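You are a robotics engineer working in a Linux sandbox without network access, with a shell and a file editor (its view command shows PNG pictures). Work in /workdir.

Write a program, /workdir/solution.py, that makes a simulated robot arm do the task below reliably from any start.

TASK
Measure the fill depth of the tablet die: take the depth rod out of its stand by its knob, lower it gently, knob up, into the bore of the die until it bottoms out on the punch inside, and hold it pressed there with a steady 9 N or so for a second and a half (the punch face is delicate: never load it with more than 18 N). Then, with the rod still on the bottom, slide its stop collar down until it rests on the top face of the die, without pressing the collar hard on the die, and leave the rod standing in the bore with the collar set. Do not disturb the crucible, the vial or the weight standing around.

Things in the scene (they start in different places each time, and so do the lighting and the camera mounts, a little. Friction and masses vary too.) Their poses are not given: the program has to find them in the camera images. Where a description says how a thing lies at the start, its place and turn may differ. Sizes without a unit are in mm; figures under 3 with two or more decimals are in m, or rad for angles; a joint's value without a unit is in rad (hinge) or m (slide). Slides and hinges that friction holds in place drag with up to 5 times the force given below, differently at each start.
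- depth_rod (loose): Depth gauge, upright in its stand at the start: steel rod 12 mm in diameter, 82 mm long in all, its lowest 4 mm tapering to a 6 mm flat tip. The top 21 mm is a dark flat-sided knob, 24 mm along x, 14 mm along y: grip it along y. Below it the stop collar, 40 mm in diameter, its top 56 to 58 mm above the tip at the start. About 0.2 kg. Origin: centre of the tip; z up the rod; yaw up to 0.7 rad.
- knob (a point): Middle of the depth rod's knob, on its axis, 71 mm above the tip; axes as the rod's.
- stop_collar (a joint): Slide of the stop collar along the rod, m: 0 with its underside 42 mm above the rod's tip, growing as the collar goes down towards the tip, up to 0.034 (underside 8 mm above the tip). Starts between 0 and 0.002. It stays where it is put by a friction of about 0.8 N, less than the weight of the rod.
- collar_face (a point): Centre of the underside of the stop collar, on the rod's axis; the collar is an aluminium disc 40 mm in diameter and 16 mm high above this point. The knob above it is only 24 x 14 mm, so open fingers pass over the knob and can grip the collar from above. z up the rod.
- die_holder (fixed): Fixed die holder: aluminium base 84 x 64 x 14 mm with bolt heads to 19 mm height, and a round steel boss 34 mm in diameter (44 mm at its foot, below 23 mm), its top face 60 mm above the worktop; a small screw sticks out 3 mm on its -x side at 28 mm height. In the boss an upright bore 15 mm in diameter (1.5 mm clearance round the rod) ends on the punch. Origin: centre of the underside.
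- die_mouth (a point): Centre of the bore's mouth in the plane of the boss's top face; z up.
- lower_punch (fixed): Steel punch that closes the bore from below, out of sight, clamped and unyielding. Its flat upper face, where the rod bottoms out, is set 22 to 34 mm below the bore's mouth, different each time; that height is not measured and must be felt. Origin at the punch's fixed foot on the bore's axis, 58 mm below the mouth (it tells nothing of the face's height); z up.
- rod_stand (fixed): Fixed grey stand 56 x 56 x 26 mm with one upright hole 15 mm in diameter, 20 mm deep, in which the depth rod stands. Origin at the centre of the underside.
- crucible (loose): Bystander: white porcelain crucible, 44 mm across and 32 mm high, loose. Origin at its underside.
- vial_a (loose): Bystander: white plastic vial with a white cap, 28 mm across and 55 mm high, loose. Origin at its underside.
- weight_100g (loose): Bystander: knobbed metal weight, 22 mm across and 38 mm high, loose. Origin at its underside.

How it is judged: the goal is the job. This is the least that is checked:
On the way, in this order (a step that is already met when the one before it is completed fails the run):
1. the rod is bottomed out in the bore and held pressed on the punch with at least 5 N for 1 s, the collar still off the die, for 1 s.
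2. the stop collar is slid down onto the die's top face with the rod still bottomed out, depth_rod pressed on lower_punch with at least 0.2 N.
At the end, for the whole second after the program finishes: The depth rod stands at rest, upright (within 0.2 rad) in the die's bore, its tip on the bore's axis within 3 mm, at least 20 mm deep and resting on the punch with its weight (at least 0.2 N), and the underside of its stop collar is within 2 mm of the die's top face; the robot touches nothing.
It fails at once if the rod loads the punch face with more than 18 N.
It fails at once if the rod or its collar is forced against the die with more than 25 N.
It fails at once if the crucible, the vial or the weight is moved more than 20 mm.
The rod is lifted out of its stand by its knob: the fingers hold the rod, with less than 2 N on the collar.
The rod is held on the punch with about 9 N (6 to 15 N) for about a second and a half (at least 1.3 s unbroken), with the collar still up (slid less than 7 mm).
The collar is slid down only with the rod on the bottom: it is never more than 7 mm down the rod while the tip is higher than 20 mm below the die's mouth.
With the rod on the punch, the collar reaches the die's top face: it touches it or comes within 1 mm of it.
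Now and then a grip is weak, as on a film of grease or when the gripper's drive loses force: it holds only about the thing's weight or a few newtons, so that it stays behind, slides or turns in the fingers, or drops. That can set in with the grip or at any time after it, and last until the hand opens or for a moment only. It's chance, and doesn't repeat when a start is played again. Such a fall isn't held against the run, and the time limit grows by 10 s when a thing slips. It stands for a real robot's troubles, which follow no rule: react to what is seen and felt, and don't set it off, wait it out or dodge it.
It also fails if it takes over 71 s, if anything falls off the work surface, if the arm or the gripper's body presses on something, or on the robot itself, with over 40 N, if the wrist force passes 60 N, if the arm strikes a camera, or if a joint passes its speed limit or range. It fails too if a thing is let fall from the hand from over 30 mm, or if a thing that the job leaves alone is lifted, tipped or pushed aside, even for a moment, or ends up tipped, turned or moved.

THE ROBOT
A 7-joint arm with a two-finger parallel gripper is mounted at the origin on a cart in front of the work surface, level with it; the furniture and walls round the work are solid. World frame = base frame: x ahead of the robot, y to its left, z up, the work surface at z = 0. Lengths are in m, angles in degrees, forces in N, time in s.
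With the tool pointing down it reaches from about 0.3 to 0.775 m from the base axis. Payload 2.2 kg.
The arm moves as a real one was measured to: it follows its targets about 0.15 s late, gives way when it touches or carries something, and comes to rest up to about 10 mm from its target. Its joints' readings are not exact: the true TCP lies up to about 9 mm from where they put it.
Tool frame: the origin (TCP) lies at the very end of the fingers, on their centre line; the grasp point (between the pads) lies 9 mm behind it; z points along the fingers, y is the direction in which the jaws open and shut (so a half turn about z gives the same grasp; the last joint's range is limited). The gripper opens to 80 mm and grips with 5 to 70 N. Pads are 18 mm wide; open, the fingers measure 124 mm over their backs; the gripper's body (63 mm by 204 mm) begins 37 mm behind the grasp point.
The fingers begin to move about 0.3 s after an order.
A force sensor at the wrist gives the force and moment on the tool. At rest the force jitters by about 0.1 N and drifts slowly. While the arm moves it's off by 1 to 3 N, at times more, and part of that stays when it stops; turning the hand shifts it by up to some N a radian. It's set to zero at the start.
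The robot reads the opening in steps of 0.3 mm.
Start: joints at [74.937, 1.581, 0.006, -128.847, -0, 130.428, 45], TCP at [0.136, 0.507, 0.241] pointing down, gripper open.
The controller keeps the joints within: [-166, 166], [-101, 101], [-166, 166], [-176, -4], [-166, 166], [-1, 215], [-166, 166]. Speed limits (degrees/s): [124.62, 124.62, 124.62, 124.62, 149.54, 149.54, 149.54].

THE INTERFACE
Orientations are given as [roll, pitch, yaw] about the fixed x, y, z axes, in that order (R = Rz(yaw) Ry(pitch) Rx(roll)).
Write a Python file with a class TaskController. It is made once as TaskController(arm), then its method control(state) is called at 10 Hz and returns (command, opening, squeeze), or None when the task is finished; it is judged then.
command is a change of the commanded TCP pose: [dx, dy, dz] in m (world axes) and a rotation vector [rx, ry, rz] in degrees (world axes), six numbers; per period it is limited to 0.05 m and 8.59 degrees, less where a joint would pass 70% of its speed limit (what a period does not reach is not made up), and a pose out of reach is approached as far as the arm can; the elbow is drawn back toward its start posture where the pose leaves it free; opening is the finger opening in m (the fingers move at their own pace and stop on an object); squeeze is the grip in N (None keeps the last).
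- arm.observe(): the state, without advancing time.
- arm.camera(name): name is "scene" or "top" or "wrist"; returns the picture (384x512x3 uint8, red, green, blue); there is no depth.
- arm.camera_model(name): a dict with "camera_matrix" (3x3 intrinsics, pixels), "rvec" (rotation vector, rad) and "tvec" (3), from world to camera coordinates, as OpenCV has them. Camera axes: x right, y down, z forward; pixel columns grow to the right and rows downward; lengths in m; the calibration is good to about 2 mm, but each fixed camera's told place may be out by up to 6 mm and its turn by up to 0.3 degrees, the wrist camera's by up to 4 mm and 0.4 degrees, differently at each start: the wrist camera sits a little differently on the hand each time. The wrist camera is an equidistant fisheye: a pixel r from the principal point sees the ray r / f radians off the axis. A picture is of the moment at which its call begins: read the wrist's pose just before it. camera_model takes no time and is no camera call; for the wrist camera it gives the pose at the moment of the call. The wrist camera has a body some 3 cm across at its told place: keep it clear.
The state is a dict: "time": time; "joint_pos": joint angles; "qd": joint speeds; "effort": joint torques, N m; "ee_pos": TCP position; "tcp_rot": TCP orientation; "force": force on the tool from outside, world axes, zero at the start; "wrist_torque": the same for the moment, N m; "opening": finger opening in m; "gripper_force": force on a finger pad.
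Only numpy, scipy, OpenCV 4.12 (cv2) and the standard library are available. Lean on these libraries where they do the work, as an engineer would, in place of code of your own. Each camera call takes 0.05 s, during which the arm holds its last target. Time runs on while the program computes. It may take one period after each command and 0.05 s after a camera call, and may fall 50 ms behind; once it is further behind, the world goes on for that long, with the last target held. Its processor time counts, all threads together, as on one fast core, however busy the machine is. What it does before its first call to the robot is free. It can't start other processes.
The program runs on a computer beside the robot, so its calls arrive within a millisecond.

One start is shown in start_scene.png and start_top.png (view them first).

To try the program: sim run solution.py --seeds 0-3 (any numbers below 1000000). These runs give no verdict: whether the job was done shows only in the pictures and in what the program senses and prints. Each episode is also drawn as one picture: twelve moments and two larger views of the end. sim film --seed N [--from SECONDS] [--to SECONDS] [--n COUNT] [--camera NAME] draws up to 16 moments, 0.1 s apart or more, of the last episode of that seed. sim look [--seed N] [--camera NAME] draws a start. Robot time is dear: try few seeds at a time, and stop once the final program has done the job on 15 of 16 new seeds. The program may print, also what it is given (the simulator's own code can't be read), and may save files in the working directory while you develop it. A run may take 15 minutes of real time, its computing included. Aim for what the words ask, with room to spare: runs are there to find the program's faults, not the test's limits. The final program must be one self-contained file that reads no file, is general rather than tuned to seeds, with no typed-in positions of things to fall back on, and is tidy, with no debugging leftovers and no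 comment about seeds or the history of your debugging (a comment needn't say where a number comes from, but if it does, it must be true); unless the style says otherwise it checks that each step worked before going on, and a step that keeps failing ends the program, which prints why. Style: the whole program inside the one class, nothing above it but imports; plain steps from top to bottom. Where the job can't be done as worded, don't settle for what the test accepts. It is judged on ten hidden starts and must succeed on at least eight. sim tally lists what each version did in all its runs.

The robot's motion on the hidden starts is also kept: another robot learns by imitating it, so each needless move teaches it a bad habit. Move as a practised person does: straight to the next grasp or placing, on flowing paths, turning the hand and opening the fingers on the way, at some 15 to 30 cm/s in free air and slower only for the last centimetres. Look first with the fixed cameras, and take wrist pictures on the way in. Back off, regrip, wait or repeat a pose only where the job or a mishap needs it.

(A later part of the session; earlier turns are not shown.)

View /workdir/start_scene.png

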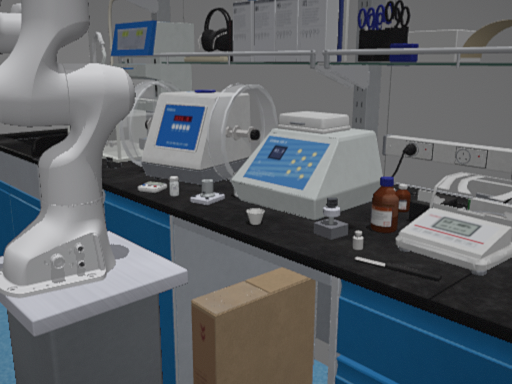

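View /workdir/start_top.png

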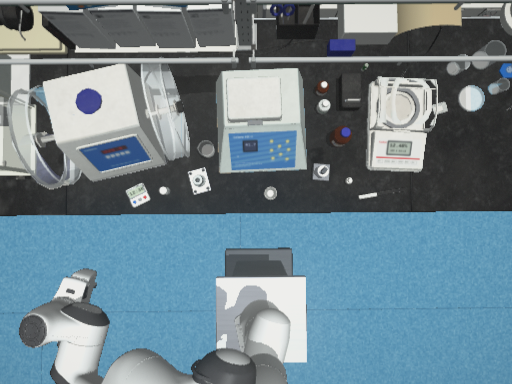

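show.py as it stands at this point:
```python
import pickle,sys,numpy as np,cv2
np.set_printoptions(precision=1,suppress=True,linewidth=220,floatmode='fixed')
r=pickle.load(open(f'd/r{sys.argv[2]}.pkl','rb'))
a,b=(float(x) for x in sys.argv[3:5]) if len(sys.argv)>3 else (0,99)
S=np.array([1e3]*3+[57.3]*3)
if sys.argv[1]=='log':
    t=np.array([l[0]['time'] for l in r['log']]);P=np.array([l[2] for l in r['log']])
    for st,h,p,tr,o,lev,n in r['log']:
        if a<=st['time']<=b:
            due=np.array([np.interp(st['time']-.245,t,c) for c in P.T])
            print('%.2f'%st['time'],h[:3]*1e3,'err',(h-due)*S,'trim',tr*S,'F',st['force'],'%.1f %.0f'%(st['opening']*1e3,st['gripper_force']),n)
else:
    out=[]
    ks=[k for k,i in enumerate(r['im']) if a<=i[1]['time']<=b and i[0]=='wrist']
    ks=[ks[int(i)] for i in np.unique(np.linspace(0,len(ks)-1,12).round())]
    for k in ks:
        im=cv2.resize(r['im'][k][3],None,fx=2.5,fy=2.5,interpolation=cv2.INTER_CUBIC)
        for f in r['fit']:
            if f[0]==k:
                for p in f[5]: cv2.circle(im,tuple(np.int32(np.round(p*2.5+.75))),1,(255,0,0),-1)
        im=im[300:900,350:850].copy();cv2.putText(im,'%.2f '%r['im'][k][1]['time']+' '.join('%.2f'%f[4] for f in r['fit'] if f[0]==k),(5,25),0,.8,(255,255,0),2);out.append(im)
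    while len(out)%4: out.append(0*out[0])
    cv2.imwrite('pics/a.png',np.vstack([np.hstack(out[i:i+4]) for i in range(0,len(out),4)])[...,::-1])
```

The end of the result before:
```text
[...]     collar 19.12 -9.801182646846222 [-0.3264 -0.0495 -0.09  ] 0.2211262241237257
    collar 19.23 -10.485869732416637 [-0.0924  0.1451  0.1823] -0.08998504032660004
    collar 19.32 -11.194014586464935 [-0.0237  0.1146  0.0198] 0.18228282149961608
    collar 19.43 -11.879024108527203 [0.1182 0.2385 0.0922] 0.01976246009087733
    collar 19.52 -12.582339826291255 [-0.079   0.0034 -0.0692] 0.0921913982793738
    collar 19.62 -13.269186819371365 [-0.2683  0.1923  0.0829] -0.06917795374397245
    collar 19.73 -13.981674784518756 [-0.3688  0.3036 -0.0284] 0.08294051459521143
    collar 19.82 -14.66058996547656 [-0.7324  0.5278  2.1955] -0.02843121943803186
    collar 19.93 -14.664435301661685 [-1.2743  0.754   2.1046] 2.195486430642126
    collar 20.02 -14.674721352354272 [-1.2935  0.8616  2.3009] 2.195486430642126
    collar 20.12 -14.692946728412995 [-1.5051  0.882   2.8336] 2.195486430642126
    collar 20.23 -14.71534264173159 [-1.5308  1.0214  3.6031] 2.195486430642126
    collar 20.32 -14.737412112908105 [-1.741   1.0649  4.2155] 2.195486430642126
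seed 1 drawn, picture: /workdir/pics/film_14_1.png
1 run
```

```bash
cd /workdir; python3 show.py log 1 2 11.5; python3 show.py im 1 5 30
```

View /workdir/pics/a.png

View /workdir/pics/film_14_1.png

```text
2.08 [370.4 176.9 164.5] err [-5.5 -7.2  0.4  0.4  0.2  1.5] trim [-2.5 -2.3  0.4  0.3 -0.4 -1.3] F [ 0.0  0.1 -0.4] 36.1 0 grip_knob/wait
2.17 [385.6 157.7 161.2] err [-5.1 -6.6  1.9  0.3 -0.3  1.4] trim [-2.2 -1.9  0.3  0.3 -0.4 -1.4] F [ 0.7  1.1 -0.5] 36.1 0 grip_knob/wait
2.27 [399.9 140.8 158.9] err [-4.1 -5.7  3.8  0.4 -0.5  1.0] trim [-1.9 -1.5 -0.0  0.3 -0.3 -1.5] F [0.6 0.3 0.9] 36.1 0 grip_knob
2.42 [416.0 120.5 153.8] err [-5.0 -3.2  4.2  0.3 -0.5  1.0] trim [-0.9 -0.9 -0.8  0.2 -0.2 -1.6] F [-0.3 -1.0  0.1] 36.1 0 grip_knob
2.52 [422.8 112.9 150.5] err [-7.6  1.7  4.3  0.3 -0.4  1.2] trim [ 0.2 -1.3 -1.4  0.2 -0.2 -1.8] F [-1.3  1.5  0.7] 36.1 0 grip_knob
2.67 [436.0  97.3 144.5] err [-5.9  0.4  4.4  0.3 -0.4 -0.0] trim [ 1.9 -1.3 -2.7  0.1 -0.1 -1.7] F [ 0.1 -0.5  0.7] 36.1 0 grip_knob
2.77 [442.4  89.7 139.8] err [-4.3 -1.7  3.9  0.1 -0.3 -0.7] trim [ 3.0 -0.6 -3.7  0.1 -0.0 -1.5] F [-0.8 -0.0  0.7] 36.1 0 grip_knob
2.92 [448.8  84.5 131.3] err [-0.9 -4.1  1.7 -0.2 -0.1 -1.8] trim [ 2.9  1.1 -4.0  0.2  0.0 -0.7] F [-0.8 -0.2  0.0] 36.1 0 grip_knob
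3.02 [450.7  85.1 125.8] err [ 0.4 -3.1  1.1 -0.4  0.0 -1.9] trim [ 2.7  1.8 -4.3  0.3  0.0 -0.1] F [-0.2 -0.1  0.4] 36.1 0 grip_knob
3.17 [450.2  88.8 115.6] err [-0.1  0.5 -0.6 -0.4  0.2 -1.4] trim [ 2.8  1.2 -3.9  0.4 -0.1  0.3] F [-0.6  0.4 -0.1] 36.1 0 grip_knob
3.27 [449.7  90.1 109.4] err [-0.6  1.8 -0.7 -0.4  0.3 -1.1] trim [ 3.0  0.6 -3.8  0.6 -0.2  0.7] F [-0.4  0.8 -0.2] 36.1 0 grip_knob
3.42 [449.6  89.6  99.6] err [-0.6  1.2 -1.1 -0.2  0.3 -0.7] trim [ 3.2  0.3 -3.4  0.6 -0.3  0.8] F [-0.1  0.8 -0.1] 36.1 0 grip_knob
3.52 [449.8  88.6  94.1] err [-0.3  0.1 -0.8 -0.1  0.2 -0.4] trim [ 3.3  0.4 -3.3  0.7 -0.3  0.9] F [-1.2  0.6 -0.2] 36.1 0 grip_knob/wait
3.62 [450.3  88.2  88.9] err [ 0.2 -0.3 -0.7 -0.0  0.0  0.0] trim [ 3.1  0.6 -3.1  0.6 -0.3  0.8] F [-0.4  0.2 -0.6] 36.1 0 grip_knob/wait
3.73 [450.7  88.3  83.6] err [ 0.6 -0.3 -1.2  0.0 -0.1  0.3] trim [ 2.9  0.6 -2.7  0.6 -0.3  0.7] F [-0.3  0.7 -0.5] 36.1 0 grip_knob/wait
3.83 [451.0  88.6  79.0] err [ 1.0 -0.1 -1.7  0.0 -0.1  0.5] trim [ 2.6  0.6 -2.1  0.6 -0.2  0.5] F [-0.6  0.5 -0.6] 36.1 0 grip_knob/wait
3.92 [451.2  88.8  75.8] err [ 1.1  0.1 -1.9  0.0 -0.1  0.6] trim [ 2.2  0.6 -1.6  0.6 -0.2  0.3] F [-0.8  0.4 -0.5] 36.1 0 grip_knob/wait
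4.03 [451.4  88.8  74.0] err [ 1.3  0.1 -1.7  0.0 -0.1  0.7] trim [ 1.8  0.6 -1.1  0.6 -0.2  0.1] F [-1.1  0.5 -0.3] 36.1 0 grip_knob/settle
4.12 [451.4  88.7  73.6] err [ 1.4  0.0 -1.3  0.1 -0.1  0.6] trim [ 1.4  0.6 -0.8  0.6 -0.2 -0.0] F [-0.8  0.4 -0.1] 36.1 0 grip_knob/settle
4.22 [451.6  88.7  73.6] err [ 1.5 -0.0 -1.2  0.2 -0.1  0.6] trim [ 0.9  0.6 -0.5  0.5 -0.2 -0.2] F [-0.6  0.4 -0.2] 36.1 0 grip_knob/settle
4.33 [451.6  88.7  73.5] err [ 1.5  0.0 -1.3  0.2 -0.0  0.5] trim [ 0.5  0.6 -0.1  0.4 -0.2 -0.3] F [-0.8  0.5 -0.1] 36.1 0 grip_knob/settle
4.42 [451.5  88.9  73.4] err [ 1.4  0.2 -1.4  0.3 -0.0  0.5] trim [ 0.1  0.5  0.4  0.3 -0.2 -0.5] F [-0.8  0.3 -0.1] 36.1 0 grip_knob/settle
4.53 [451.4  89.1  73.3] err [ 1.3  0.4 -1.5  0.3  0.0  0.4] trim [-0.2  0.3  0.8  0.2 -0.2 -0.6] F [-0.5  0.5 -0.1] 36.1 0 grip_knob/settle
4.62 [451.3  89.4  73.3] err [ 1.2  0.7 -1.6  0.4  0.0  0.2] trim [-0.6  0.1  1.3  0.1 -0.2 -0.6] F [-0.6  0.3 -0.1] 36.1 0 grip_knob/settle
4.72 [451.2  89.7  73.2] err [ 1.1  1.0 -1.6  0.4  0.0 -0.0] trim [-0.9 -0.3  1.8 -0.0 -0.2 -0.6] F [-0.7  0.4 -0.0] 36.1 0 grip_knob/settle
4.83 [451.1  89.8  73.2] err [ 1.1  1.1 -1.7  0.4  0.1 -0.2] trim [-1.2 -0.6  2.2 -0.2 -0.2 -0.5] F [-0.6  0.6 -0.1] 36.1 0 grip_knob/settle
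4.92 [451.1  89.6  73.1] err [ 1.1  0.9 -1.7  0.3  0.1 -0.3] trim [-1.5 -0.8  2.7 -0.2 -0.2 -0.4] F [-0.8  0.4 -0.0] 36.1 0 grip_knob/settle
5.03 [451.2  89.3  73.1] err [ 1.1  0.6 -1.8  0.2  0.0 -0.2] trim [-1.5 -0.8  2.7 -0.2 -0.2 -0.4] F [-0.7  0.3  0.1] 36.1 0 grip_knob
5.12 [451.2  89.0  73.0] err [ 1.2  0.3 -1.8  0.1  0.0 -0.2] trim [-1.5 -0.8  2.7 -0.2 -0.2 -0.4] F [-0.6  0.4  0.3] 36.1 0 grip_knob
5.22 [451.2  89.0  72.9] err [ 1.1  0.2 -1.9  0.0  0.0 -0.2] trim [-1.5 -0.8  2.7 -0.2 -0.2 -0.4] F [-0.6  0.6  0.2] 36.1 0 grip_knob
5.33 [451.1  89.0  72.9] err [ 1.1  0.3 -2.0  0.0  0.1 -0.2] trim [-1.5 -0.8  2.7 -0.2 -0.2 -0.4] F [-0.7  0.5  0.3] 36.1 0 grip_knob
5.42 [451.1  89.0  72.8] err [ 1.0  0.3 -2.0  0.0  0.1 -0.1] trim [-1.5 -0.8  2.7 -0.2 -0.2 -0.4] F [-0.7  0.5  0.2] 29.7 0 grip_knob
5.53 [451.1  89.0  72.7] err [ 1.0  0.3 -2.1  0.0  0.1 -0.1] trim [-1.5 -0.8  2.7 -0.2 -0.2 -0.4] F [-0.6  0.4  0.3] 20.3 0 grip_knob
5.62 [451.0  89.0  72.6] err [ 1.0  0.3 -2.2  0.0  0.1 -0.1] trim [-1.5 -0.8  2.7 -0.2 -0.2 -0.4] F [-0.6  0.6  0.6] 13.6 50 grip_knob
5.72 [451.1  89.0  72.6] err [ 1.0  0.3 -2.2  0.0  0.1 -0.1] trim [-2.5 -1.1  4.9 -0.2 -0.3 -0.3] F [-0.9  0.5  1.4] 13.6 50 carry_to_die
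5.88 [451.1  89.0  72.7] err [ 1.0  0.3 -2.1  0.0  0.1 -0.1] trim [-2.6 -1.1  5.0 -0.2 -0.3 -0.3] F [-1.1  0.6  1.0] 13.6 50 carry_to_die
5.97 [451.3  88.3  72.7] err [-0.2  1.9 -0.7 -0.0 -0.0 -0.2] trim [-2.5 -1.7  5.2 -0.2 -0.3 -0.2] F [-1.5  1.4 -1.4] 13.6 50 carry_to_die
6.12 [451.3  85.9  73.2] err [-1.8 10.9 -3.6 -0.0  0.1 -1.1] trim [-2.1 -4.4  6.0 -0.2 -0.4  0.1] F [-0.9  9.4 -4.0] 13.6 50 carry_to_die
6.22 [452.0  83.4  74.5] err [-3.0 20.4 -5.9  0.0  0.0 -1.3] trim [-1.8 -6.0  6.5 -0.2 -0.4  0.2] F [-1.2 18.8 -5.2] 13.6 50 carry_to_die
6.38 [458.8  65.2  82.4] err [ 0.3 25.8 -4.2  0.3 -0.7 -1.4] trim [-2.0 -9.5  7.0 -0.3 -0.3  0.4] F [ 0.9 21.2 -1.3] 15.8 54 carry_to_die
6.47 [463.3  45.1  91.1] err [ 2.1 24.7 -0.2  0.3 -1.0 -2.0] trim [ -2.2 -10.7   7.0  -0.3  -0.2   0.5] F [ 0.5  5.3 -1.3] 13.9 48 carry_to_die
6.62 [463.3 -18.9  98.0] err [-2.8 -7.4 -0.3 -0.4 -0.3 -2.7] trim [-1.9 -9.7  7.1 -0.2 -0.2  0.7] F [-0.2 -3.7 -2.6] 13.9 49 carry_to_die
6.72 [464.3 -45.0 101.6] err [ -5.2 -10.5  -1.1  -0.5  -0.2  -3.3] trim [-1.6 -9.2  7.1 -0.2 -0.2  0.9] F [-1.8 -1.5 -2.3] 13.9 49 carry_to_die
6.88 [472.5 -76.1 111.0] err [-2.4 -5.5  2.6 -0.5 -0.7 -2.9] trim [-1.5 -8.6  6.8 -0.2 -0.1  1.2] F [ 1.0 -0.7 -1.5] 13.9 49 carry_to_die
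6.97 [472.9 -95.2 114.6] err [-5.6 -0.3  3.5 -0.5 -0.3 -3.0] trim [-1.2 -8.6  6.6 -0.1 -0.1  1.4] F [-1.3  2.1 -1.8] 13.9 49 carry_to_die
7.12 [ 473.4 -134.1  117.3] err [-10.5  -3.0   4.3  -0.7  -0.0  -2.4] trim [-0.0 -8.1  6.2 -0.1 -0.1  1.6] F [-1.3 -0.2 -1.1] 13.9 49 carry_to_die
7.22 [ 475.2 -156.0  117.4] err [-12.1  -1.9   4.9  -0.8   0.1  -2.3] trim [ 0.7 -8.0  5.9 -0.0 -0.1  1.8] F [-1.2 -0.1 -3.2] 13.9 49 carry_to_die
7.38 [ 480.9 -189.9  114.8] err [-11.2  -3.7   6.1  -0.9   0.1  -1.6] trim [ 2.3 -7.3  5.0  0.1 -0.1  2.0] F [-1.0 -1.4 -1.7] 13.9 49 carry_to_die
7.47 [ 483.5 -207.9  110.5] err [-11.4  -2.8   5.5  -1.0   0.3  -1.4] trim [ 3.5 -6.9  4.5  0.2 -0.1  2.1] F [-0.6  0.1 -1.2] 13.9 49 carry_to_die
7.62 [ 489.2 -233.3  103.4] err [-9.3 -4.2  2.8 -1.0  0.4 -0.6] trim [ 5.5 -5.8  3.9  0.4 -0.2  2.2] F [-1.2 -1.1 -2.9] 13.9 49 carry_to_die
7.72 [ 493.2 -245.9  101.6] err [-7.8 -3.2 -4.3 -0.9  0.5 -0.3] trim [ 6.6 -5.3  4.4  0.5 -0.3  2.3] F [-1.2  0.0 -4.6] 13.9 49 carry_to_die
7.88 [ 508.9 -266.0  123.6] err [ 3.6 -6.4 -7.2 -1.0 -0.5  0.9] trim [ 4.6 -2.5  5.5  0.9 -0.1  1.9] F [ 0.2 -0.5 -1.2] 13.9 49 carry_to_die
7.97 [ 515.7 -274.0  142.3] err [ 8.1 -8.1 -6.4 -0.8 -0.7  1.4] trim [1.1 0.6 6.8 1.1 0.2 1.4] F [ 0.5 -0.5 -1.3] 13.9 49 carry_to_die
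8.12 [ 517.6 -275.4  163.8] err [ 8.8 -6.8  3.4 -0.0 -0.6  1.6] trim [-1.6  2.3  4.7  1.0  0.3  0.9] F [ 0.4 -0.3 -0.1] 13.9 49 carry_to_die
8.22 [ 516.4 -273.5  165.9] err [ 7.7 -4.8  8.3  0.2 -0.5  1.7] trim [-4.3  3.7  2.4  1.0  0.5  0.3] F [ 0.7 -0.4 -0.7] 13.9 49 carry_to_die
8.38 [ 506.0 -266.6  153.0] err [-2.3  2.0  0.9  1.1  0.9  1.8] trim [-1.5  1.6  2.9  0.5 -0.0 -0.3] F [-1.2  0.5 -2.0] 13.9 49 carry_to_die
8.47 [ 501.9 -264.5  146.3] err [-6.0  4.3 -1.8  1.3  1.4  1.5] trim [ 0.8 -0.1  3.4  0.1 -0.4 -0.7] F [-0.8  0.5 -3.1] 13.9 49 carry_to_die
8.62 [ 502.1 -265.0  140.2] err [-5.5  4.0 -2.2  1.0  1.0  0.9] trim [ 2.9 -1.8  4.2 -0.2 -0.7 -0.9] F [-0.6  0.6 -2.6] 13.9 49 carry_to_die
8.72 [ 503.8 -266.2  137.9] err [-3.7  3.0 -1.2  0.8  0.6  0.5] trim [ 4.0 -2.9  4.4 -0.4 -0.8 -1.1] F [-0.5  0.1 -2.5] 13.9 49 carry_to_die
8.88 [ 506.0 -267.5  134.7] err [-1.5  1.8 -0.7  0.4  0.0  0.0] trim [ 4.2 -3.5  4.6 -0.5 -0.8 -1.0] F [-0.7 -0.0 -2.2] 13.9 49 carry_to_die
8.97 [ 506.9 -268.0  133.0] err [-0.7  1.3 -0.9  0.3 -0.2 -0.2] trim [ 4.4 -4.0  4.9 -0.6 -0.7 -1.0] F [-0.8  0.0 -2.7] 13.9 49 lower_into_bore
9.12 [ 507.6 -268.4  132.2] err [-0.1  0.9 -1.1  0.2 -0.4 -0.3] trim [ 4.1 -4.4  5.3 -0.7 -0.5 -0.8] F [-0.6  0.1 -2.3] 13.9 49 lower_into_bore
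9.22 [ 507.8 -268.4  132.0] err [-0.0  0.8  0.5  0.3 -0.4 -0.4] trim [ 4.0 -4.8  4.9 -0.8 -0.4 -0.7] F [-0.3  0.1 -2.0] 13.9 49 lower_into_bore
9.32 [ 507.6 -268.3  131.0] err [-0.2  0.8  0.8  0.3 -0.4 -0.4] trim [ 4.0 -5.1  4.7 -0.9 -0.3 -0.6] F [-0.6  0.2 -2.0] 13.9 49 lower_into_bore
9.43 [ 507.3 -268.3  129.1] err [-0.5  0.8  0.4  0.3 -0.3 -0.4] trim [ 4.1 -5.4  4.7 -1.0 -0.2 -0.5] F [-0.6  0.2 -2.3] 13.9 49 lower_into_bore
9.53 [ 507.0 -268.5  126.5] err [-0.8  0.6 -0.3  0.3 -0.2 -0.3] trim [ 4.3 -5.6  4.7 -1.0 -0.2 -0.4] F [-0.7  0.2 -2.3] 13.9 49 lower_into_bore
9.62 [ 506.9 -268.8  124.2] err [-0.9  0.3 -0.8  0.2 -0.1 -0.2] trim [ 4.6 -5.7  4.7 -1.1 -0.2 -0.4] F [-0.5  0.0 -2.0] 13.9 49 lower_into_bore
9.72 [ 507.1 -269.0  122.3] err [-0.7  0.1 -0.8  0.1 -0.0 -0.1] trim [ 4.8 -5.7  4.7 -1.1 -0.2 -0.4] F [-0.3  0.0 -2.2] 13.9 49 lower_into_bore
9.82 [ 507.4 -269.1  120.7] err [-0.5 -0.0 -0.6  0.0 -0.0 -0.0] trim [ 4.8 -5.7  4.7 -1.1 -0.2 -0.4] F [-0.6  0.2 -1.9] 13.9 49 lower_into_bore
9.93 [ 507.2 -269.1  119.0] err [-0.6 -0.0 -0.5  0.0  0.1  0.0] trim [ 5.1 -5.7  4.7 -1.1 -0.2 -0.4] F [-1.3  0.2 -2.1] 13.9 49 lower_into_bore
10.03 [ 506.9 -269.1  117.3] err [-0.9 -0.0 -0.4  0.0  0.1  0.0] trim [ 5.5 -5.7  4.7 -1.1 -0.3 -0.4] F [-1.3  0.2 -1.9] 13.9 49 lower_into_bore
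10.12 [ 506.7 -269.1  115.6] err [-1.2 -0.0 -0.3  0.0  0.2  0.0] trim [ 5.9 -5.7  4.7 -1.1 -0.3 -0.4] F [-1.6  0.3 -1.3] 13.9 49 lower_into_bore
10.22 [ 506.4 -269.1  113.9] err [-1.4 -0.0 -0.2  0.1  0.3  0.0] trim [ 6.5 -5.7  4.7 -1.1 -0.4 -0.4] F [-2.0  0.3 -1.2] 13.9 49 lower_into_bore
10.32 [ 506.2 -269.0  112.3] err [-1.7  0.0 -0.1  0.1  0.3  0.0] trim [ 7.1 -5.8  4.7 -1.2 -0.5 -0.4] F [-2.6  0.2 -0.8] 13.9 49 lower_into_bore
10.43 [ 505.9 -269.0  110.6] err [-1.9  0.0  0.1  0.1  0.4 -0.0] trim [ 7.8 -5.8  4.7 -1.2 -0.6 -0.4] F [-3.5  0.6 -0.4] 13.9 49 lower_into_bore
10.53 [ 505.7 -269.0  109.3] err [-2.0  0.0  0.1  0.1  0.4 -0.0] trim [ 8.6 -5.9  4.7 -1.2 -0.8 -0.4] F [-4.1  0.8 -0.3] 13.9 49 lower_into_bore
10.62 [ 505.6 -269.1  108.4] err [-1.8 -0.0  0.2  0.1  0.4 -0.0] trim [ 9.2 -5.9  4.7 -1.3 -0.9 -0.4] F [-4.3  0.9 -0.3] 13.9 49 lower_into_bore
10.72 [ 505.5 -269.2  107.7] err [-1.4 -0.1  0.5  0.2  0.4 -0.0] trim [ 9.7 -5.9  4.7 -1.3 -1.0 -0.4] F [-5.1  1.0  0.2] 13.9 49 lower_into_bore
10.82 [ 505.4 -269.3  107.0] err [-0.9 -0.3  0.8  0.2  0.4 -0.0] trim [ 9.7 -5.9  4.7 -1.3 -1.0 -0.4] F [-5.6  1.4  0.7] 13.9 49 press_on_punch
10.93 [ 505.1 -269.6  106.1] err [-0.3 -0.5  0.9  0.2  0.4 -0.0] trim [ 9.7 -5.9  4.7 -1.3 -1.0 -0.4] F [-5.7  1.3  0.7] 13.9 49 press_on_punch
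11.03 [ 504.9 -269.9  105.4] err [-0.2 -0.8 -0.6  0.2  0.5 -0.0] trim [ 9.7 -5.9  4.7 -1.3 -1.0 -0.4] F [-6.1 -0.2  0.0] 13.9 49 press_on_punch
11.12 [ 504.6 -271.3  104.7] err [-0.4 -2.3 -2.3  0.0  0.4 -0.0] trim [ 9.7 -5.9  4.7 -1.3 -1.0 -0.4] F [-5.6 -0.3 -0.1] 13.9 49 press_on_punch
11.22 [ 504.6 -272.6  103.8] err [-0.5 -3.5 -3.2 -0.1  0.3 -0.0] trim [ 9.7 -5.9  4.7 -1.3 -1.0 -0.4] F [-5.7 -1.2  0.2] 13.9 49 press_on_punch
11.32 [ 504.5 -273.1  102.9] err [-0.5 -4.1 -4.1 -0.2  0.3  0.0] trim [ 9.7 -5.9  4.7 -1.3 -1.0 -0.4] F [-5.9 -1.3  0.4] 13.9 49 press_on_punch
11.43 [ 504.4 -273.4  102.1] err [-0.6 -4.3 -4.9 -0.2  0.3  0.0] trim [ 9.7 -5.9  4.7 -1.3 -1.0 -0.4] F [-5.9 -1.6  0.4] 13.9 49 press_on_punch
```

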